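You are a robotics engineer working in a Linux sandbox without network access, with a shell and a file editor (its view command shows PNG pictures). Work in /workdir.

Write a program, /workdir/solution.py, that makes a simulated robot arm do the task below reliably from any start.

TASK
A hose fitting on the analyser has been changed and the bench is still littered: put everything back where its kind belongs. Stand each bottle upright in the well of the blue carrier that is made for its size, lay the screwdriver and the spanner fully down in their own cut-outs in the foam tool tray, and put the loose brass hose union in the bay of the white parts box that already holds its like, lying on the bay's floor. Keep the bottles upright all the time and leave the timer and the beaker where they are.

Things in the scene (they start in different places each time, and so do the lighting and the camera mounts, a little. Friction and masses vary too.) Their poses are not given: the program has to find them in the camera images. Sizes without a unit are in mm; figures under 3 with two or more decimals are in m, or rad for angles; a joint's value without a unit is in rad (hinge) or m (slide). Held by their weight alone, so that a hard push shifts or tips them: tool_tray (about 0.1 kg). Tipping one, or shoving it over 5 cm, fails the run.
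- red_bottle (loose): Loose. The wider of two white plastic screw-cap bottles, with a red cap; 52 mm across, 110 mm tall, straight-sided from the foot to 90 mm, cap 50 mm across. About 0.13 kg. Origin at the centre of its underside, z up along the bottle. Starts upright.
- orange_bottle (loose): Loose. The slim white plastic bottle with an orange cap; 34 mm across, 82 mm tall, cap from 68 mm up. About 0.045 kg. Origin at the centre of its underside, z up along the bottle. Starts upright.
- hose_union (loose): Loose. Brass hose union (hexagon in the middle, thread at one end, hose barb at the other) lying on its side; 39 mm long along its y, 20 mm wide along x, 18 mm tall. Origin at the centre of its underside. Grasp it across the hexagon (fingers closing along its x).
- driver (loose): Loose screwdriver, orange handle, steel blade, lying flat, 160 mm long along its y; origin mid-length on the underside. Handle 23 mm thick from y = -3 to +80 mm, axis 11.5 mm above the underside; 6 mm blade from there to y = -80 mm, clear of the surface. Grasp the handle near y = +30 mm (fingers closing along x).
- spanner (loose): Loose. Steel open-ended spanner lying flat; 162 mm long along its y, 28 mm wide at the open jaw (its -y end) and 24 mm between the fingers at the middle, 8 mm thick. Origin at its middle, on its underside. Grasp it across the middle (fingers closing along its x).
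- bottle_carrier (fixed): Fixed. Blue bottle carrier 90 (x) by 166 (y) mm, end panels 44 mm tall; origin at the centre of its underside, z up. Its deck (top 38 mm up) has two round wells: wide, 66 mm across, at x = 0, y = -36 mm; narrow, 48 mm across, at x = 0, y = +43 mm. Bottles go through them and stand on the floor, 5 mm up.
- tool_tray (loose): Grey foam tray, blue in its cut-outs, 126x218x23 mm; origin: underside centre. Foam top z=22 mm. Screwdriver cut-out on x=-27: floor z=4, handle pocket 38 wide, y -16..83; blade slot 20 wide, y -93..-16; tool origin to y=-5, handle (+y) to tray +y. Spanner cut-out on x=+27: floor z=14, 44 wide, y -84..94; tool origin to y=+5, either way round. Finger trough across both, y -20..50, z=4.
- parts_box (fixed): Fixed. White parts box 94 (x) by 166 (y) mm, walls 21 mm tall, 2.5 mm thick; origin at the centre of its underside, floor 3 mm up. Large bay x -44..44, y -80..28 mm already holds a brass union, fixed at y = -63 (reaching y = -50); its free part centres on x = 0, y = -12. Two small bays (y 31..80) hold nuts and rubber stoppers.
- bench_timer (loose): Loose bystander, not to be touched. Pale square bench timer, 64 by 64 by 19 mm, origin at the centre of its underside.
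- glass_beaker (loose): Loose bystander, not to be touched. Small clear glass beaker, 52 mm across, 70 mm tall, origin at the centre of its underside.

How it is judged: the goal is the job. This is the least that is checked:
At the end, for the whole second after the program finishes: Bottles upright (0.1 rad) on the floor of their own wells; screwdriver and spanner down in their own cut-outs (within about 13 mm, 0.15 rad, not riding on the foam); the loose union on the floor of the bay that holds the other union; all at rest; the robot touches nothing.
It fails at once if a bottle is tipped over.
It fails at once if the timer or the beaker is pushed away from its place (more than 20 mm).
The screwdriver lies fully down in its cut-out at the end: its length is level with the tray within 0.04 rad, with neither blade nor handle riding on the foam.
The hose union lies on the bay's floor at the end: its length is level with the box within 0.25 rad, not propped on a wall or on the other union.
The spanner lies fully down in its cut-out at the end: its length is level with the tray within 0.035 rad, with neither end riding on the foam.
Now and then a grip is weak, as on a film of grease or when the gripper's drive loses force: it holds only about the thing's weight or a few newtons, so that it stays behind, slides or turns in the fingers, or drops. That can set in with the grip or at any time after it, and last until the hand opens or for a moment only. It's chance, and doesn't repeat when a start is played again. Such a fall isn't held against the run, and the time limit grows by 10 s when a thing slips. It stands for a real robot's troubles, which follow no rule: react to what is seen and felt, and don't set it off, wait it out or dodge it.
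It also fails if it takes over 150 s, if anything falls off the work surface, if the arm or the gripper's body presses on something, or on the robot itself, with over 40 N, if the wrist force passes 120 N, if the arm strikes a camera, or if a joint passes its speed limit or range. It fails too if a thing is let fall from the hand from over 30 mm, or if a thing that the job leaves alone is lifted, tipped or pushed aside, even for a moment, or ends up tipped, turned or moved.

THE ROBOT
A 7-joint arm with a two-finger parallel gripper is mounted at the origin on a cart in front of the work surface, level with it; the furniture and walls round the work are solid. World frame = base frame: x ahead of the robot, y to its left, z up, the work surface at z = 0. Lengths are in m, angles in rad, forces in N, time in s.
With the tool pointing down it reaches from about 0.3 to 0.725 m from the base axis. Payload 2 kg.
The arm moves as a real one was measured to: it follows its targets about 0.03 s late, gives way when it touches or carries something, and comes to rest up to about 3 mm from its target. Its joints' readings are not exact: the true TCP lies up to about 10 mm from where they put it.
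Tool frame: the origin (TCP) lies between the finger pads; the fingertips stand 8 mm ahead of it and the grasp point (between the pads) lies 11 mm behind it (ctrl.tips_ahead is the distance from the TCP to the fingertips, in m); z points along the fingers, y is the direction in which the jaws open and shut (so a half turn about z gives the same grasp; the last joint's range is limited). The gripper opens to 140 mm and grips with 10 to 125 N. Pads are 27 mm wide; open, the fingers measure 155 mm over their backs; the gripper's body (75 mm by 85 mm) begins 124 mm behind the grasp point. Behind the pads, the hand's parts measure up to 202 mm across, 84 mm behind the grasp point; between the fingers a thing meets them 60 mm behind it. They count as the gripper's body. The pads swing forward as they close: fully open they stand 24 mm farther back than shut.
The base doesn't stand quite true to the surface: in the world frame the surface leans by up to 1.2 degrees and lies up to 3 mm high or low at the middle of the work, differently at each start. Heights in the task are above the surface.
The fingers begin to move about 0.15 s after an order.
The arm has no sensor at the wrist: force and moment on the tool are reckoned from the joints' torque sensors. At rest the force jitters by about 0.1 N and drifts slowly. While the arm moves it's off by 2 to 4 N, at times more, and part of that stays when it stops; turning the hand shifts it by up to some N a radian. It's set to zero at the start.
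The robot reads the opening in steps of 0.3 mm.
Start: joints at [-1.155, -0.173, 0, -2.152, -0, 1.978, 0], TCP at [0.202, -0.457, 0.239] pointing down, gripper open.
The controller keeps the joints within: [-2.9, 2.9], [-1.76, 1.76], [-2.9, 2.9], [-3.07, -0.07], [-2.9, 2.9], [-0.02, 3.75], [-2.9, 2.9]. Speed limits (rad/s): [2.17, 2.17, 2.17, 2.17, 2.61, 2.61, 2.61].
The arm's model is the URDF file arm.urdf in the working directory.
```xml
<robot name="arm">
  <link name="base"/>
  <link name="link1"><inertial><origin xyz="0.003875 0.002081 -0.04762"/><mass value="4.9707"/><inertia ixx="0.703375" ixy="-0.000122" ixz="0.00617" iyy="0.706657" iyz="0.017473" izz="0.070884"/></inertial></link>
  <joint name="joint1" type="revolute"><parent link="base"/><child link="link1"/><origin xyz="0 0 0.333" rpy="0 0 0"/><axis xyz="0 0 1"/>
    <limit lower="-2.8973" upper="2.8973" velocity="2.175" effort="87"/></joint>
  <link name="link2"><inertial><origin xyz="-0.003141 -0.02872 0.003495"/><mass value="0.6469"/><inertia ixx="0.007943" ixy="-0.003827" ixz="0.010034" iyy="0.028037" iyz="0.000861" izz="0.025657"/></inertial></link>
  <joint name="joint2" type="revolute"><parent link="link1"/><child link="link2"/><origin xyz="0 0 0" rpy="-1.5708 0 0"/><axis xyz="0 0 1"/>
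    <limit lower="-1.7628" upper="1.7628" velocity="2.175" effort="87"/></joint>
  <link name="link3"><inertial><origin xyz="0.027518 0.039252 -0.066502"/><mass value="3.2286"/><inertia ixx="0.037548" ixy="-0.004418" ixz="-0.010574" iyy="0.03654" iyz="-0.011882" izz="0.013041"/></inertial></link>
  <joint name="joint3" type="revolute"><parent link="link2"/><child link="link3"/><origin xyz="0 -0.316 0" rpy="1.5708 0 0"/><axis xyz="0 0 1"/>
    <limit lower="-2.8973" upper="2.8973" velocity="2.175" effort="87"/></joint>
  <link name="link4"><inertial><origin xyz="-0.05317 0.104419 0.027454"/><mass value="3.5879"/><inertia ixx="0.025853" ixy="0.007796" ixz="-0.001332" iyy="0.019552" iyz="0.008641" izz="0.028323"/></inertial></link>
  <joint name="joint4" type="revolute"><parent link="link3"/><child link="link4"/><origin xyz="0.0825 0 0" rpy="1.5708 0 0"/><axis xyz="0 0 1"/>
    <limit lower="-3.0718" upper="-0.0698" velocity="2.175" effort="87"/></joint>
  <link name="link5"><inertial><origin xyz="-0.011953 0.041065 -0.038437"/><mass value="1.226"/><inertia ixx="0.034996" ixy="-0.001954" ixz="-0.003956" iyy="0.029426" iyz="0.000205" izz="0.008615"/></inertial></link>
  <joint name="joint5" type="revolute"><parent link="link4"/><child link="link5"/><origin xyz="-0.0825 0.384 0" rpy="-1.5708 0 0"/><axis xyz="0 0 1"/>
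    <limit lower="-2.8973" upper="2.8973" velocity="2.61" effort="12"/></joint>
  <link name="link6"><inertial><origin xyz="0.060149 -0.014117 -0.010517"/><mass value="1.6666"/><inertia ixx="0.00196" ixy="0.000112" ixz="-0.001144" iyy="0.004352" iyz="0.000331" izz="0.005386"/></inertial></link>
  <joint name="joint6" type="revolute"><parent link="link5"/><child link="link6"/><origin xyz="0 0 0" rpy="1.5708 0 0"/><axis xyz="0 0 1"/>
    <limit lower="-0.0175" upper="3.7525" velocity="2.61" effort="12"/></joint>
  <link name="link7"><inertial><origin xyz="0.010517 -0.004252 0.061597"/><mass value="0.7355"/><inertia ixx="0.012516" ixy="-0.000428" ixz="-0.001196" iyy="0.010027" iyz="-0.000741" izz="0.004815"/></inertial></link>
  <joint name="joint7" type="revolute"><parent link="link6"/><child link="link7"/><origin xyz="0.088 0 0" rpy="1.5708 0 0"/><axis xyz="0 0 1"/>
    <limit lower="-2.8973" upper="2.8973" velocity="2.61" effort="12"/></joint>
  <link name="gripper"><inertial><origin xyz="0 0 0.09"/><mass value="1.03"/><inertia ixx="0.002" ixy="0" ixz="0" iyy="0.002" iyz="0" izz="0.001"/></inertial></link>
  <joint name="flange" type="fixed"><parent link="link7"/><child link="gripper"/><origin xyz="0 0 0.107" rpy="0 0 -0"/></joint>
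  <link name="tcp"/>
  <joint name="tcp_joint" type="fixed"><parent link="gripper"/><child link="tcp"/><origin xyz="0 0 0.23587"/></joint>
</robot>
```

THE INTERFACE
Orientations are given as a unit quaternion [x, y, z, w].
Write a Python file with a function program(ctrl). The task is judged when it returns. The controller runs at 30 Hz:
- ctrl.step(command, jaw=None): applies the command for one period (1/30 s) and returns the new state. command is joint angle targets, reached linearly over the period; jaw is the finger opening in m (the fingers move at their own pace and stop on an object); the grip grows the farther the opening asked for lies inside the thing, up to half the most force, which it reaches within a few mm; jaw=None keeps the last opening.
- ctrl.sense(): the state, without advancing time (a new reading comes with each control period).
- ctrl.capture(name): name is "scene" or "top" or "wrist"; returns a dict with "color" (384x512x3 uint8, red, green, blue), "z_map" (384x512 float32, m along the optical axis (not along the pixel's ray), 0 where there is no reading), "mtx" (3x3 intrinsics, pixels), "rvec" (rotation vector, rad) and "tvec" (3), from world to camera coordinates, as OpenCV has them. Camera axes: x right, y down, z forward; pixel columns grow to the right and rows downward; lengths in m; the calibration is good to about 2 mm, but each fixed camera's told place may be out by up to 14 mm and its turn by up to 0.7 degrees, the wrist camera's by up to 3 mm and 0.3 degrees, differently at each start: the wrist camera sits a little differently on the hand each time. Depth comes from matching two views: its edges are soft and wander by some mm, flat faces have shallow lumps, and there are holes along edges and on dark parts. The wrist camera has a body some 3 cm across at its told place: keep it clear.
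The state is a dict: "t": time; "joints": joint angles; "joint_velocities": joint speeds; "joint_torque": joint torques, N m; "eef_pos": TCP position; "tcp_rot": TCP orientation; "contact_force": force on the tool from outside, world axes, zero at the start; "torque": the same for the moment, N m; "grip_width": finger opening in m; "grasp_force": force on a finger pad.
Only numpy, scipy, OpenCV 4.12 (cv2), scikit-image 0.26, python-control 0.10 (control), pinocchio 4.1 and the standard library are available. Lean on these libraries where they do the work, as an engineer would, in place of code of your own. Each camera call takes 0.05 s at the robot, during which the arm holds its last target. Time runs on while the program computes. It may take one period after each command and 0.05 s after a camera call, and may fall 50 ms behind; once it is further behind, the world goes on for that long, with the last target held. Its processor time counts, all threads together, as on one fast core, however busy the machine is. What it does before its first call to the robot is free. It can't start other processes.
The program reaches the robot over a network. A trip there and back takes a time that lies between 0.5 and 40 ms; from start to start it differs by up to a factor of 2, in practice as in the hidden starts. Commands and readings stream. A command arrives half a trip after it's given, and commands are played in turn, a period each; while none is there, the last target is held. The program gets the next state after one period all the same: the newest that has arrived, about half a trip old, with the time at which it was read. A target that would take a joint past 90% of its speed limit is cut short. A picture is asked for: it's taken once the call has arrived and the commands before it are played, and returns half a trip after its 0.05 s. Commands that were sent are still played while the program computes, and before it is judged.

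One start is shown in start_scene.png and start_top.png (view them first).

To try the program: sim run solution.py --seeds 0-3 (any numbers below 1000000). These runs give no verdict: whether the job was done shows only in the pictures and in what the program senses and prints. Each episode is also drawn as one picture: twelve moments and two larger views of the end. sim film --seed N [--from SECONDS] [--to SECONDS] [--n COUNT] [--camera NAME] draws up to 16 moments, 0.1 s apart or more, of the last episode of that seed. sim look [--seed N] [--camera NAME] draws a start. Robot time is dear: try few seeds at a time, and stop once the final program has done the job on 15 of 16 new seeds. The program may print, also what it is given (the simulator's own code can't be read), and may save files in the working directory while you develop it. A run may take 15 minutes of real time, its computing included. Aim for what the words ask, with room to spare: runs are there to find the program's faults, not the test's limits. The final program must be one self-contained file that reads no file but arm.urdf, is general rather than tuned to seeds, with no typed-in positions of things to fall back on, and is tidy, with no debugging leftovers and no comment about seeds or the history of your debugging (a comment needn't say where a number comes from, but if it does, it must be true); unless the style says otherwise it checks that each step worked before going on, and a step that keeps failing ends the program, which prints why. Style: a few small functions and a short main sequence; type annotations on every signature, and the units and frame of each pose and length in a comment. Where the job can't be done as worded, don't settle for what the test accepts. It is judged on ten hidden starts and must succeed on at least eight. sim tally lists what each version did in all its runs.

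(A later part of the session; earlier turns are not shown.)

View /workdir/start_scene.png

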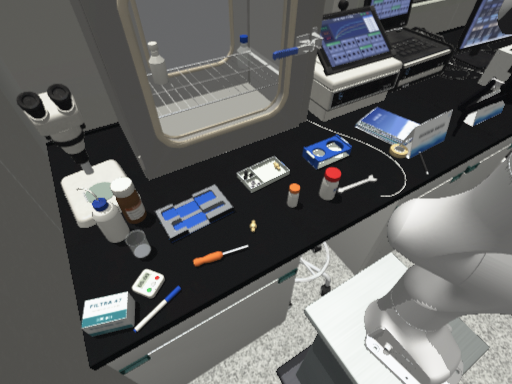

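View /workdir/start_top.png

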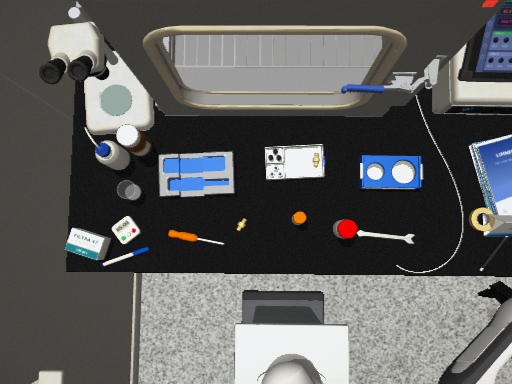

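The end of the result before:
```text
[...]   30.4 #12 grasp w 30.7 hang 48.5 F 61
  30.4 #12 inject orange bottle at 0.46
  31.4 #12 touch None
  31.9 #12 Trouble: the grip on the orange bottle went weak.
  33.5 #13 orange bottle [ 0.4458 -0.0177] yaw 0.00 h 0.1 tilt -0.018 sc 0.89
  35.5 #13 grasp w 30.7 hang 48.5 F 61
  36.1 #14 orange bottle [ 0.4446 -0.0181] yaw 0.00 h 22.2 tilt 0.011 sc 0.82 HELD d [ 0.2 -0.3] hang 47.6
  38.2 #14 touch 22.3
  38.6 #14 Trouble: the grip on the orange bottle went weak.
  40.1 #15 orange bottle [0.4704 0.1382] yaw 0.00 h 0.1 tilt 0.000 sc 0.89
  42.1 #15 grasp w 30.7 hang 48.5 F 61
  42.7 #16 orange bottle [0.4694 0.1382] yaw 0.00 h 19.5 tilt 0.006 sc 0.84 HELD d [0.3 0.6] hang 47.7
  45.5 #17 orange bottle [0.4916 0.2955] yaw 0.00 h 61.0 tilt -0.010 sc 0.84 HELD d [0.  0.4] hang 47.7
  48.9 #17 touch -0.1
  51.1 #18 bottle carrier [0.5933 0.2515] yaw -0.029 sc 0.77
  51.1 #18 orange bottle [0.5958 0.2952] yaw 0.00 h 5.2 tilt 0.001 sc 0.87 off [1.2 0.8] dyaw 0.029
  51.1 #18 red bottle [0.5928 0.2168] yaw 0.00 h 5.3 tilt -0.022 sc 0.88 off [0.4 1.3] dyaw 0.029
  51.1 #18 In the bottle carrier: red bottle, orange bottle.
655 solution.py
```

```bash
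cd /workdir; cat solution.py | head -330
```

```bash
cd /workdir; cat solution.py | tail -n +331; awk 'length>120{print NR}' solution.py
```

```text
"""Clear the bench: bottles into the carrier, tools into the tray, the union into the parts box.

Everything is found with the wrist camera, whose errors are mostly shared with the hand.
Lengths are in m and angles in rad. "World" is the base frame; a "height" is measured from the
bench as the picture at hand shows it; a "hand pose" is (x, y, z, yaw) of the downward TCP, world.
"""
from dataclasses import dataclass, replace
from functools import cache
from typing import Any, Callable, Optional

import cv2
import numpy as np
import pinocchio as pin
from scipy import ndimage, optimize
from scipy.spatial.transform import Rotation

Array = np.ndarray

RATE = 30.0                                        # Hz
BENCH_LO, BENCH_HI = (0.29, -0.48), (0.71, 0.45)   # m, world xy: the part that is searched
FREE_LO, FREE_HI = (0.34, -0.35), (0.56, 0.34)     # m, world xy: where a thing may be put down
SIDEWAYS = -np.pi / 2    # rad, world: hand yaw with the jaws along x, its bulk away from the analyser
CAMERA_BACK = 0.075      # m, along tool -x from the TCP to the wrist camera
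LOOK_Z = 0.16            # m, world: TCP level for looking, above the tallest bottle
LOOK_X_MAX = 0.57        # m, world: keeps the open hand off the analyser
LOOK_JAW = 0.08          # m, opening while looking
FREE_SPEED, CARRY_SPEED, BOTTLE_SPEED, TOUCH_SPEED = 0.35, 0.18, 0.12, 0.03   # m/s, at the TCP
JOINT_SPEED = 1.2        # rad/s
RAMP = 0.5               # s, to get up to speed
TOUCH_FORCE, CRASH_FORCE = 5.0, 25.0               # N, on the tool
FIRM_GRIP = 25.0         # N on a pad; less is a weak grip
# m, tool frame: the hand's outline in tiers of (level above the fingertips, reach along y beyond a pad)
HAND_TIERS = ((0.0, 0.014), (0.03, 0.045), (0.055, 0.06))
CLEARANCE = 0.016        # m, under a carried thing
CELL = 0.001             # m, side of a map cell
MIN_SCORE = 0.4          # of a template fit; 1 is perfect
TRIES = 5                # per thing


class StepFailed(Exception):
    """A step did not have the effect it should have had."""


# ---------------------------------------------------------------- what is on the bench

@dataclass(frozen=True)
class Patch:
    """A flat-topped rectangle or disc; m, in its owner's frame."""
    x: float
    y: float
    size_x: float
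    size_y: float
    top: float
    disc: bool = False


@dataclass(frozen=True)
class Body:
    """A shape seen from above; later patches overwrite earlier ones."""
    name: str
    patches: tuple[Patch, ...]
    band: tuple[float, float]   # m above its underside: the heights it is recognised by


@dataclass(frozen=True)
class Item(Body):
    """A loose thing and where it belongs."""
    colour: str
    period: float                      # rad: a turn that makes no difference to it
    width: float                       # m, between the pads
    grip: tuple[float, float]          # m, own frame: y of the grasp, z of the fingertips
    holder: Body
    slot: tuple[float, float, float]   # m, holder frame: its origin when put away
    play: float                        # m: how far from the slot it may lie, along each axis


@dataclass(frozen=True)
class Pose:
    """Where a body was seen."""
    xy: Array             # m, world
    yaw: float            # rad, world
    bench: float          # m, world z of the bench under it
    height: float = 0.0   # m, of its underside
    tilt: float = 0.0     # rad, of its y axis against the bench

    def point(self, x: float, y: float) -> Array:
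        """World xy (m) of a point given in the body's frame (m)."""
        return self.xy + turn(np.array([x, y]), self.yaw)


Scene = dict[Body, Pose]

CARRIER = Body("bottle carrier", (
    Patch(0, 0, 0.090, 0.166, 0.044), Patch(0, 0, 0.090, 0.158, 0.038),
    Patch(0, -0.036, 0.066, 0.066, 0.005, True), Patch(0, 0.043, 0.048, 0.048, 0.005, True),
), (0.030, 0.052))
TRAY = Body("tool tray", (
    Patch(0, 0, 0.126, 0.218, 0.022), Patch(0.027, 0.005, 0.044, 0.178, 0.014),
    Patch(-0.027, 0.0335, 0.038, 0.099, 0.004), Patch(-0.027, -0.0545, 0.020, 0.077, 0.004),
    Patch(0, 0.015, 0.126, 0.070, 0.004),
), (0.017, 0.028))
BOX = Body("parts box", (
    Patch(0, 0, 0.094, 0.166, 0.021), Patch(0, -0.026, 0.088, 0.108, 0.003), Patch(0, -0.063, 0.050, 0.026, 0.021),
), (0.0018, 0.027))

RED = Item("red bottle", (Patch(0, 0, 0.050, 0.050, 0.110, True),), (0.101, 0.17),
           "red", np.pi, 0.052, (0, 0.046), CARRIER, (0, -0.036, 0.005), 0.011)
ORANGE = Item("orange bottle", (Patch(0, 0, 0.034, 0.034, 0.082, True),), (0.074, 0.14),
              "orange", np.pi, 0.034, (0, 0.042), CARRIER, (0, 0.043, 0.005), 0.011)
UNION = Item("hose union", (Patch(0, 0, 0.012, 0.039, 0.014), Patch(0, 0, 0.020, 0.013, 0.017)),
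             (0.009, 0.07), "brass", np.pi, 0.020, (0, 0.002), BOX, (0, -0.012, 0.003), 0.036)
DRIVER = Item("screwdriver", (Patch(0, -0.04, 0.006, 0.08, 0.0135), Patch(0, 0.0385, 0.022, 0.083, 0.0213),
                              Patch(0, 0.021, 0.023, 0.036, 0.0228), Patch(0, 0.050, 0.019, 0.014, 0.0195)),
              (0.005, 0.07), "orange", 2 * np.pi, 0.023, (0.03, 0.003), TRAY, (-0.027, -0.005, 0.004), 0.011)
SPANNER = Item("spanner", (Patch(0, 0, 0.012, 0.150, 0.008), Patch(0, -0.067, 0.028, 0.024, 0.008),
                           Patch(0, 0.068, 0.018, 0.022, 0.008), Patch(0, -0.077, 0.012, 0.012, 0.0)),
               (0.004, 0.07), "steel", np.pi, 0.024, (0, 0.002), TRAY, (0.027, 0.005, 0.014), 0.011)
HOLDERS = (CARRIER, TRAY, BOX)
GROUPS = ((RED, ORANGE), (UNION,), (DRIVER, SPANNER))   # tall things first, to free the way


def turn(xy: Array, yaw: float) -> Array:
    """Points (m) turned about the origin by yaw (rad)."""
    return xy @ np.array([[np.cos(yaw), np.sin(yaw)], [-np.sin(yaw), np.cos(yaw)]])


def wrap(angle: float, centre: float, period: float) -> float:
    """The angle's equivalent nearest to centre (all rad)."""
    return centre + (angle - centre + period / 2) % period - period / 2


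def is_round(body: Body) -> bool:
    return body.patches[0].disc


def relief(body: Body, xy: Array, grow: float = 0.0) -> Array:
    """The body's top (m) over points in its frame (m), with its raised parts widened by grow (m)."""
    top = np.zeros(xy.shape[:-1])
    for patch in body.patches:
        u, v = np.abs(xy[..., 0] - patch.x), np.abs(xy[..., 1] - patch.y)
        outside = (np.hypot(u, v) - patch.size_x / 2 if patch.disc
                   else np.maximum(u - patch.size_x / 2, v - patch.size_y / 2))
        top[outside <= np.where(patch.top > top, grow, -grow)] = patch.top
    return top


def terrain(scene: Scene, xy: Array, grow: float) -> Array:
    """Height (m) of the scene's bodies, widened by grow (m), over world points (m)."""
    height = np.zeros(xy.shape[:-1])
    for body, pose in scene.items():
        top = relief(body, turn(xy - pose.xy, -pose.yaw), grow)
        height = np.maximum(height, np.where(top > 0, top + pose.height, 0))
    return height


def without(scene: Scene, body: Body) -> Scene:
    return {other: pose for other, pose in scene.items() if other is not body}


def grid(half: float, step: float) -> Array:
    """A square of xy points (m) centred on the origin, indexed [x, y]."""
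    ticks = np.arange(-round(half / step), round(half / step) + 1) * step
    return np.stack(np.meshgrid(ticks, ticks, indexing="ij"), -1)


# ---------------------------------------------------------------- seeing

@dataclass(frozen=True)
class Cloud:
    """Coloured points over the bench."""
    xyz: Array      # m, world
    height: Array   # m
    hsv: Array      # OpenCV's 8-bit scales
    lit: Array      # brighter than the black bench and fingers


def back_project(shot: dict) -> Array:
    """World points (m) of all pixels; a hole takes the nearest depth reading."""
    nearest = ndimage.distance_transform_edt(shot["z_map"] <= 0, return_distances=False, return_indices=True)
    depth = shot["z_map"][tuple(nearest)]
    value = shot["color"].max(axis=2)
    dark = value < 0.45 * ndimage.maximum_filter(value, 5) - 10
    rim = ~dark & ndimage.maximum_filter(dark, 5)   # depth is blurred here: take that of the thing itself
    depth = np.where(rim, ndimage.minimum_filter(np.where(dark, np.inf, depth), 5), depth)
    rows, columns = np.indices(depth.shape)
    pixels = np.stack([columns * depth, rows * depth, depth], -1).reshape(-1, 3)
    rotation = Rotation.from_rotvec(np.ravel(shot["rvec"])).as_matrix()
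    return (pixels @ np.linalg.inv(shot["mtx"]).T - np.ravel(shot["tvec"])) @ rotation


def make_cloud(xyz: Array, colour: Array) -> Cloud:
    """Keep the world points (m) that lie over the bench and fit a plane to its dark top."""
    keep = np.all((xyz[:, :2] > BENCH_LO) & (xyz[:, :2] < BENCH_HI), axis=1) & (xyz[:, 2] > -0.04)
    xyz, hsv = xyz[keep], cv2.cvtColor(colour, cv2.COLOR_RGB2HSV).reshape(-1, 3)[keep]
    basis = np.column_stack([xyz[:, :2], np.ones(len(xyz))])
    height, lit = xyz[:, 2], hsv[:, 2] > 1.5 * np.percentile(hsv[:, 2], 35) + 15
    for limit in (0.025, 0.008, 0.004, 0.002):
        flat = np.flatnonzero(~lit & (np.abs(height) < limit))[::5]
        if len(flat) < 100:
            raise StepFailed("the bench is not in the picture")
        height = xyz[:, 2] - basis @ np.linalg.lstsq(basis[flat], xyz[flat, 2], rcond=None)[0]
    return Cloud(xyz, height, hsv, lit)


def stitch(clouds: list[Cloud], stops: Array) -> Cloud:
    """Join pictures taken over the world y of stops (m); low ground comes from the nearest one only."""
    parts = []
    for cloud, stop in zip(clouds, stops):
        distances = np.abs(cloud.xyz[:, 1, None] - stops).min(axis=1)
        keep = (np.abs(cloud.xyz[:, 1] - stop) < distances + 0.008) | (cloud.height > 0.07)
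        parts.append([field[keep] for field in vars(cloud).values()])
    return Cloud(*(np.concatenate(field) for field in zip(*parts)))


def has_colour(hsv: Array, colour: str) -> Array:
    """Generous colour classes: glare washes the colours out."""
    hue, saturation, value = hsv.T
    warm = (hue < 36) | (hue > 160)
    return {
        "red": ((hue < 8) | (hue > 155)) & (saturation > 60),
        "orange": warm & (saturation > 50),
        "brass": (warm & (saturation > 15)) | ((value > 245) & (saturation < 60)),
        "steel": ~warm | (saturation < 100),
    }[colour]


@cache
def template(body: Body, step: float, yaw: float = 0.0) -> tuple[Array, Array]:
    """Grid points (m, world axes) and weights: positive on the body, negative beside it."""
    half = 0.012 + max(np.hypot(abs(p.x) + p.size_x / 2, abs(p.y) + p.size_y / 2) for p in body.patches)
    points = grid(half, step)
    local = turn(points, -yaw)
    top = relief(body, local)
    on = (top > body.band[0]) & (top < body.band[1])
    off = (relief(body, local, 0.009) > 0) & ~on
    return points, (on / on.sum() - off / off.sum()).astype(np.float32)


def fit_template(body: Body, xy: Array) -> tuple[Array, float, float]:
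    """World xy (m), yaw (rad) and score of the place where the body best explains world points (m)."""
    if len(xy) < 50:
        raise StepFailed(f"the {body.name} was not seen")
    margin, coarse = 0.03, 3 * CELL
    origin = xy.min(axis=0) - margin
    seen = np.zeros(np.round((xy.max(axis=0) + margin - origin) / CELL).astype(int), np.float32)
    seen[tuple(np.round((xy - origin) / CELL).astype(int).T)] = 1
    seen = cv2.morphologyEx(seen, cv2.MORPH_CLOSE, np.ones((3, 3), np.uint8))
    small = cv2.blur(seen, (3, 3))[::3, ::3].copy()
    candidates = []
    for yaw in [0.0] if is_round(body) else np.radians(np.arange(-180, 180, 4)):
        scores = cv2.filter2D(small, -1, template(body, coarse, yaw)[1], borderType=cv2.BORDER_CONSTANT)
        cell = np.unravel_index(scores.argmax(), scores.shape)
        candidates.append((scores.max(), *(origin + np.array(cell) * coarse), yaw))
    start = np.array(max(candidates)[1:])

    points, weights = template(body, 0.0013)
    points, weights = points[weights != 0], weights[weights != 0]
    smooth = cv2.GaussianBlur(seen, (0, 0), 1.2)

    def cost(pose: Array) -> float:
        cells = (pose[:2] + turn(points, pose[2]) - origin) / CELL
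        return -float(weights @ ndimage.map_coordinates(smooth, cells.T, order=1))

    simplex = start + np.vstack([np.zeros(3), np.diag([0.002, 0.002, 0.03])])
    best = optimize.minimize(cost, start, method="Nelder-Mead",
                             options={"initial_simplex": simplex, "xatol": 2e-4, "fatol": 1e-3})
    return best.x[:2], 0.0 if is_round(body) else best.x[2], -best.fun


def bench_level(cloud: Cloud, xy: Array) -> float:
    """World z (m) of the bench at a world point (m)."""
    nearest = np.abs(cloud.xyz[:, :2] - xy).sum(axis=1).argmin()
    return cloud.xyz[nearest, 2] - cloud.height[nearest]


def small_bay_height(cloud: Cloud, xy: Array, yaw: float) -> float:
    """Mean height (m) where the small bays begin, were the box at world xy (m) and yaw (rad)."""
    x, y = turn(cloud.xyz[:, :2] - xy, -yaw).T
    heights = cloud.height[(np.abs(x) < 0.035) & (y > 0.026) & (y < 0.048) & (cloud.height < 0.03)]
    return heights.sum() / max(len(heights), 1)


def find_holder(cloud: Cloud, holder: Body, scene: Scene) -> Pose:
    """Find the holder among the points that do not belong to another one."""
    marked = (cloud.height > holder.band[0]) & (cloud.height < holder.band[1]) & cloud.lit
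    others = {other: scene[other] for other in HOLDERS if other in scene and other is not holder}
    marked[marked] = terrain(others, cloud.xyz[marked, :2], 0.002) == 0
    xy, yaw, score = fit_template(holder, cloud.xyz[marked, :2])
    if score < MIN_SCORE:
        raise StepFailed(f"the {holder.name} was not seen (score {score:.2f})")
    if holder is BOX:   # its outline is the same either way round
        yaw = max((yaw, yaw + np.pi), key=lambda angle: small_bay_height(cloud, xy, angle))
    return Pose(xy, yaw, bench_level(cloud, xy))


def find_item(cloud: Cloud, item: Item, scene: Scene, above: float = 0.0) -> Pose:
    """Find the item among the points that stand out of the other bodies and lie at least above (m) up."""
    tinted = has_colour(cloud.hsv, item.colour)
    marked = cloud.lit & (tinted | (item is DRIVER))   # the screwdriver's blade is of another colour
    marked &= (cloud.height > above + item.band[0]) & (cloud.height < above + item.band[1])
    if not is_round(item):
        ground = terrain(without(scene, item), cloud.xyz[marked, :2], 0.003)
        marked[marked] = cloud.height[marked] - ground > item.band[0]
    xy, yaw, score = fit_template(item, cloud.xyz[marked, :2])
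    local = turn(cloud.xyz[marked, :2] - xy, -yaw)
    top = relief(item, local, -0.002)
    spine = (top > (0.015 if item is DRIVER else 0)) & (np.abs(local[:, 0]) < 0.004) & tinted[marked]
    if score < MIN_SCORE or spine.sum() < 30:
        raise StepFailed(f"the {item.name} was not seen (score {score:.2f})")
    along, underside = local[spine, 1], (cloud.height[marked] - top)[spine]
    slope, height = optimize.least_squares(lambda line: line[0] * along + line[1] - underside,
                                           [0.0, np.median(underside)], loss="soft_l1", f_scale=0.001).x
    return Pose(xy, yaw, bench_level(cloud, xy), height + slope * item.grip[0], np.arctan(slope))


def find(cloud: Cloud, body: Body, scene: Scene) -> Pose:
    return find_item(cloud, body, scene) if isinstance(body, Item) else find_holder(cloud, body, scene)


# ---------------------------------------------------------------- moving

class Arm:
    """Straight moves of the downward hand, and pictures from its camera."""

    def __init__(self, ctrl: Any) -> None:
        self.model = pin.buildModelFromUrdf("arm.urdf")
        self.data, self.tcp = self.model.createData(), self.model.getFrameId("tcp")
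        self.ctrl, self.state = ctrl, ctrl.sense()
        self.joints = np.array(self.state["joints"])   # rad, last target
        tool_x = Rotation.from_quat(self.state["tcp_rot"]).apply([1, 0, 0])
```

```text
        self.pose = np.append(self.state["eef_pos"], np.arctan2(tool_x[1], tool_x[0]))   # hand pose, last target
        self.jaw = LOOK_JAW        # m, opening asked for
        self.camera_error = 0.0    # m, along tool y

    def solve(self, pose: Array) -> Array:
        """Joint angles (rad) for a hand pose, with the third joint left alone."""
        rotation = Rotation.from_euler("xz", [np.pi, pose[3]]).as_matrix()
        joints, free = self.joints.copy(), [0, 1, 3, 4, 5, 6]
        joints[6] -= pose[3] - self.pose[3]
        for _ in range(60):
            jacobian = pin.computeFrameJacobian(self.model, self.data, joints, self.tcp, pin.LOCAL_WORLD_ALIGNED)
            tcp = pin.updateFramePlacement(self.model, self.data, self.tcp)
            error = np.append(pose[:3] - tcp.translation, pin.log3(rotation @ tcp.rotation.T))
            if np.abs(error).max() < 1e-5:
                if np.all((joints > self.model.lowerPositionLimit) & (joints < self.model.upperPositionLimit)):
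                    return joints
                break
            change = np.linalg.solve(jacobian[:, free], error)
            joints[free] += change * min(1.0, 0.3 / np.abs(change).max())
        raise StepFailed(f"the hand cannot reach {np.round(pose, 3)}")

    def step(self, pose: Array) -> None:
        """Command a hand pose for one period."""
        self.joints, self.pose = self.solve(pose), pose
        self.state = self.ctrl.step(self.joints, self.jaw)

    def wait(self, seconds: float) -> None:
        for _ in range(round(seconds * RATE)):
            self.step(self.pose)

    def move(self, goal: Array, speed: float = FREE_SPEED, watch: Optional[Callable[[], None]] = None) -> None:
        """Go smoothly to a hand pose at up to speed (m/s); watch may raise to stop the move."""
        start, force = self.pose, np.array(self.state["contact_force"])
        distance = np.linalg.norm((goal - start)[:3])
        swing = np.abs(self.solve(goal) - self.joints).max()
        cruise = max(distance / speed, swing / JOINT_SPEED)
        seconds = max(cruise + min(cruise, RAMP), 2.6 * np.sqrt(distance), 0.1)
        times = np.linspace(0, seconds, int(seconds * RATE) + 2)[1:-1]
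        pace = np.sin(np.pi / 2 * np.minimum(np.minimum(times, seconds - times) / min(RAMP, seconds / 2), 1)) ** 2
        for share in np.cumsum(pace) / pace.sum():
            self.step(start + (goal - start) * share)
            if np.linalg.norm(self.state["contact_force"] - force) > CRASH_FORCE:
                self.step(self.pose + 0.004 * (start - goal) / max(distance, 0.1))
                raise StepFailed("the hand ran into something")
            if watch:
                watch()

    def move_z(self, z: float, speed: float = FREE_SPEED, watch: Optional[Callable[[], None]] = None) -> None:
        """Go straight up or down to world z (m)."""
        self.move(np.array([*self.pose[:2], z, self.pose[3]]), speed, watch)

    def touch_down(self, lowest: float) -> Optional[float]:
        """Sink until something is felt, at most to world z lowest (m); the TCP's z (m) at the touch, if any."""
        self.wait(0.1)
        line, felt = self.pose[:2], [self.state["contact_force"][2]]
        while self.pose[2] > lowest:
            xy = np.clip(self.pose[:2] + 0.1 * (line - self.state["eef_pos"][:2]), line - 0.004, line + 0.004)
            self.step(np.array([*xy, self.pose[2] - TOUCH_SPEED / RATE, self.pose[3]]))
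            felt.append(self.state["contact_force"][2])
            if felt[-1] - np.median(felt) > TOUCH_FORCE:
                z = self.state["eef_pos"][2]
                self.step(np.array([*self.pose[:2], z, self.pose[3]]))
                return z
        return None

    def set_jaw(self, opening: float) -> None:
        """Ask for an opening (m) and wait until the fingers have stopped."""
        self.jaw = opening
        self.wait(0.3)
        for _ in range(20):
            before = self.state["grip_width"]
            self.wait(0.1)
            if abs(self.state["grip_width"] - before) < 0.0005:
                return

    def fingertip_reach(self, opening: float) -> float:
        """How far (m) the fingertips stand ahead of the TCP at an opening (m)."""
        return self.ctrl.tips_ahead - 0.024 * (opening / 0.14) ** 2

    def look(self) -> Cloud:
        self.wait(0.2)
        shot = self.ctrl.capture("wrist")
        tool_y = np.array([np.sin(self.pose[3]), -np.cos(self.pose[3]), 0])
        return make_cloud(back_project(shot) - self.camera_error * tool_y, shot["color"])

    def calibrate_camera(self) -> None:
        """Find the camera's sideways error from the fingers, which are symmetric about the TCP."""
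        self.wait(0.2)
        points = back_project(self.ctrl.capture("wrist")) - self.state["eef_pos"]
        x, y, z = Rotation.from_quat(self.state["tcp_rot"]).inv().apply(points).T
        y = y[(np.abs(x) < 0.03) & (np.abs(y) < 0.11) & (z > -0.1) & (z < -0.03)]
        shares = [5, 25, 50, 75, 95]
        middle = np.mean([np.percentile(y[y > 0], shares), np.percentile(y[y < 0], shares)])
        self.camera_error = float(np.clip(middle, -0.005, 0.005))


def look_at(arm: Arm, xy: Array, z: float = LOOK_Z) -> Cloud:
    """Rise, bring the camera over a world point (m) with the TCP at world z (m), and take a picture."""
    if arm.pose[2] < LOOK_Z - 0.03:
        arm.move_z(LOOK_Z - 0.02)
    arm.jaw = LOOK_JAW
    arm.move(np.array([min(xy[0], LOOK_X_MAX), xy[1] - CAMERA_BACK + 0.005, z, SIDEWAYS]))
    return arm.look()


def survey(arm: Arm) -> Scene:
    """Sweep the bench with the camera and find every holder and item."""
    stops = np.linspace(-0.32, 0.32, 5) * (1 if arm.pose[1] < 0 else -1)   # m, world y
    cloud = stitch([look_at(arm, np.array([0.48, y]), LOOK_Z + 0.04) for y in stops], stops)
    scene: Scene = {}
    for body in HOLDERS + (RED, ORANGE, DRIVER, SPANNER, UNION):
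        scene[body] = find(cloud, body, scene)
    return scene


def inspect(arm: Arm, body: Body, scene: Scene, xy: Array) -> Cloud:
    """Update the body's pose from straight above it, starting the search over a world point (m)."""
    for _ in range(3):
        cloud = look_at(arm, xy)
        scene[body] = find(cloud, body, scene)
        if np.linalg.norm(scene[body].xy - xy) < 0.02:
            break
        xy = scene[body].xy
    return cloud


# ---------------------------------------------------------------- handling

@dataclass(frozen=True)
class Hold:
    """An item in the hand."""
    item: Item
    hang: float     # m, from the TCP down to its underside
    twist: float    # rad, its yaw less the hand's
    width: float    # m, opening when gripped


def hand_yaws(item: Item, pose: Pose, holder: Pose) -> tuple[float, float]:
    """Hand yaws (rad, world) for picking and placing that lie within the last joint's range."""
    needed = 0.0 if is_round(item) else holder.yaw - pose.yaw
    picks = wrap(pose.yaw + SIDEWAYS, 0, np.pi) + np.pi * np.arange(-1, 2)
    picks = picks[np.abs(picks - np.arctan2(*pose.point(0, item.grip[0])[::-1])) < 2.8]
    pairs = [(pick, wrap(holder.yaw + SIDEWAYS if is_round(item) else pick + needed, -1.0, item.period))
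             for pick in picks]
    return min(pairs, key=lambda pair: abs(pair[0] - SIDEWAYS) + 3 * abs(pair[1] - SIDEWAYS))


def grasp(arm: Arm, item: Item, pose: Pose, yaw: float) -> Hold:
    """Close the fingers on the item, with the hand at a world yaw (rad)."""
    xy, underside = pose.point(0, item.grip[0]), pose.bench + pose.height
    arm.jaw = item.width + (0.026 if is_round(item) else 0.020)
    z = underside + item.grip[1] + arm.fingertip_reach(item.width)
    top = underside + max(patch.top for patch in item.patches) + arm.ctrl.tips_ahead
    arm.move(np.array([*xy, max(top + 0.02, LOOK_Z - 0.03), yaw]))
    if is_round(item):
        arm.move_z(z, CARRY_SPEED)
    else:
        arm.move_z(top + 0.008)
        touch = arm.touch_down(z - 0.010)
        if touch is not None and touch > z + 0.005:
            raise StepFailed(f"the fingers landed on something beside the {item.name}")
        arm.move_z(z - 0.004 if touch is None else touch + 0.004)
    arm.set_jaw(0.0)
    width = arm.state["grip_width"]
    if not 0.4 * item.width < width < item.width + 0.006:
        arm.set_jaw(item.width + 0.02)
        raise StepFailed(f"the fingers closed to {width * 1000:.0f} mm on the {item.name}")
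    return Hold(item, arm.state["eef_pos"][2] - underside, pose.yaw - yaw, width)


def feel_hold(arm: Arm, hold: Hold, need_firm: bool = True) -> None:
    """Check that the item is between the pads and, if need be, that they press firmly."""
    if arm.state["grip_width"] < hold.width - 0.006:
        raise StepFailed(f"the {hold.item.name} slipped out of the fingers")
    if need_firm and arm.state["grasp_force"] < FIRM_GRIP:
        raise StepFailed(f"the grip on the {hold.item.name} went weak")


def see_hold(arm: Arm, hold: Hold, scene: Scene) -> None:
    """Check in a picture that the item still sits in the hand as it was gripped."""
    item, underside = hold.item, arm.pose[2] - hold.hang
    seen = find_item(arm.look(), item, scene, underside - scene[item].bench - 0.012)
    shift = np.linalg.norm(seen.point(0, item.grip[0]) - arm.state["eef_pos"][:2])
    sag = arm.state["eef_pos"][2] - hold.hang - seen.bench - seen.height
    if shift > 0.008 or sag > 0.006 or abs(seen.tilt) > (0.3 if item is UNION else 0.1):
        raise StepFailed(f"the {item.name} moved in the fingers (shift {shift * 1000:.0f} mm, "
                         f"sag {sag * 1000:.0f} mm, tilt {seen.tilt:.2f} rad)")


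def height_to_clear(hold: Hold, scene: Scene, start: Array, goal: Array, margin: float = 0.004) -> float:
    """Least height (m) of the item's underside at which it and the hand pass between two hand poses."""
    item, points = hold.item, grid(0.1, 0.006)   # m, from the grasp point along the item's axes
    tiers = [(0.0, turn(points[relief(item, points, 0.012) > 0] - [0, item.grip[0]], hold.twist))]
    tiers += [(item.grip[1] + level, points[np.all(np.abs(points) < [0.02, item.width / 2 + reach], axis=-1)])
              for level, reach in HAND_TIERS]
    poses = np.linspace(start, goal, 1 + int(np.linalg.norm((goal - start) * [100, 100, 0, 10])))
    return max(terrain(without(scene, item), np.array([p[:2] + turn(outline, p[3]) for p in poses]), margin).max()
               - level for level, outline in tiers)


def carry(arm: Arm, hold: Hold, scene: Scene, xy: Array, yaw: float, brink: float) -> None:
    """Take the item, as low as is safe, to world xy (m) and hand yaw (rad).

    A weak grip stops the move, except beyond world x brink (m), where the slot is the nearest safe place.
    """
    goal, speed = np.array([*xy, 0.0, yaw]), BOTTLE_SPEED if is_round(hold.item) else CARRY_SPEED
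    bench = max(scene[hold.item].bench, scene[hold.item.holder].bench)
    goal[2] = max(bench + height_to_clear(hold, scene, arm.pose, goal) + CLEARANCE + hold.hang, arm.pose[2])
    arm.move_z(goal[2], speed, lambda: feel_hold(arm, hold))
    see_hold(arm, hold, scene)
    feel_hold(arm, hold)
    arm.move(goal, speed, lambda: feel_hold(arm, hold, arm.pose[0] < brink))


def deliver(arm: Arm, hold: Hold, scene: Scene, yaw: float) -> None:
    """Bring the item in from the holder's front and lower it into its slot; hand yaw in rad, world."""
    item, holder = hold.item, scene[hold.item.holder]
    xy = holder.point(item.slot[0], item.slot[1] + item.grip[0])
    brink = holder.xy[0] - item.holder.patches[0].size_x / 2 - item.width / 2 - 0.015
    carry(arm, hold, scene, np.array([brink - 0.025, xy[1]]), yaw, brink)
    carry(arm, hold, scene, xy, yaw, brink)
    z = holder.bench + item.slot[2] + hold.hang
    touch = arm.touch_down(z - 0.006)
    if touch is not None and touch > z + 0.006 and find_item(arm.look(), item, scene).height > item.slot[2] + 0.012:
        raise StepFailed(f"the {item.name} touched down {(touch - z) * 1000:.0f} mm above its place")


def set_down(arm: Arm, hold: Hold, scene: Scene) -> None:
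    """Put a badly held item on the nearest free piece of the bench."""
    offsets = sorted(grid(0.2, 0.02).reshape(-1, 2), key=np.linalg.norm)
    spots = (arm.pose + [*offset, 0, 0] for offset in offsets)
    spot = next((s for s in spots if np.all((s[:2] > FREE_LO) & (s[:2] < FREE_HI))
                 and height_to_clear(hold, scene, s, s, 0.01) <= 0), None)
    if spot is None:
        raise StepFailed(f"there is no room to put the {hold.item.name} down")
    bench_z = scene[hold.item].bench + hold.hang
    obstacle = height_to_clear(hold, scene, arm.pose, spot)
    if obstacle > 0:
        spot[2] = max(spot[2], bench_z + obstacle + CLEARANCE)
        arm.move_z(spot[2], BOTTLE_SPEED)
    arm.move(spot, BOTTLE_SPEED)
    arm.touch_down(bench_z - 0.006)


def transfer(arm: Arm, item: Item, scene: Scene) -> None:
    """One go at moving the item to its slot; it ends with the hand open."""
    pick_yaw, place_yaw = hand_yaws(item, scene[item], scene[item.holder])
    hold = grasp(arm, item, scene[item], pick_yaw)
    try:
        deliver(arm, hold, scene, place_yaw)
    except StepFailed:
        arm.wait(0.15)
        if arm.state["grip_width"] > 0.4 * hold.width:
            set_down(arm, hold, scene)
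        raise
    finally:
        arm.set_jaw(item.width + 0.012)


def is_put_away(item: Item, scene: Scene) -> bool:
    pose, holder = scene[item], scene[item.holder]
    offset = turn(pose.xy - holder.xy, -holder.yaw) - item.slot[:2]
    seated = np.abs(offset).max() < item.play and abs(pose.height - item.slot[2]) < 0.003
    if item.holder is TRAY:
        return seated and abs(pose.tilt) < 0.03 and abs(wrap(pose.yaw - holder.yaw, 0, item.period)) < 0.12
    return seated and abs(pose.tilt) < (0.2 if item is UNION else 0.09)


def find_again(arm: Arm, item: Item, scene: Scene, xy: Array) -> None:
    """Find an item near a world point (m), or else anywhere on the bench."""
    try:
        inspect(arm, item, scene, xy)
    except StepFailed:
        scene.update(survey(arm))
        inspect(arm, item.holder, scene, scene[item.holder].xy)
        inspect(arm, item, scene, scene[item].xy)


def check_holder(arm: Arm, holder: Body, items: list[Item], scene: Scene) -> None:
    """Measure a holder anew, and the items that should now lie in it."""
    cloud = inspect(arm, holder, scene, scene[holder].xy)
    for item in items:
        try:
            scene[item] = find_item(cloud, item, scene)
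        except StepFailed:
            find_again(arm, item, scene, scene[holder].point(*item.slot[:2]))


def put_away(arm: Arm, group: tuple[Item, ...], scene: Scene) -> None:
    """Move the items of one holder, nearest first, until pictures show them all in their places."""
    holder, tries, just_seen = group[0].holder, dict.fromkeys(group, 0), None
    inspect(arm, holder, scene, scene[holder].xy)
    while loose := [item for item in group if not is_put_away(item, scene)]:
        item = min(loose, key=lambda i: np.linalg.norm(scene[i].xy - scene[holder].xy))
        if item is not just_seen:
            find_again(arm, item, scene, scene[item].xy)
            just_seen = item
            continue
        if tries[item] == TRIES:
            raise StepFailed(f"the {item.name} is not in its place after {TRIES} tries")
        tries[item] += 1
        placed = [other for other in group if other not in loose]
        try:
            transfer(arm, item, scene)
        except StepFailed as trouble:
            print(f"Trouble: {trouble}.")
            last_held = arm.pose[:2] - turn(np.array([0, item.grip[0]]), scene[item].yaw)
            if holder is TRAY:   # it can have been shifted
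                check_holder(arm, holder, placed, scene)
            find_again(arm, item, scene, last_held)
        else:
            check_holder(arm, holder, [item] + placed, scene)
            just_seen = None


def program(ctrl: Any) -> None:
    arm = Arm(ctrl)
    try:
        arm.calibrate_camera()
        scene = survey(arm)
        for group in GROUPS:
            put_away(arm, group, scene)
            print(f"In the {group[0].holder.name}: {', '.join(item.name for item in group)}.")
    except StepFailed as trouble:
        print(f"Stopped: {trouble}.")
```

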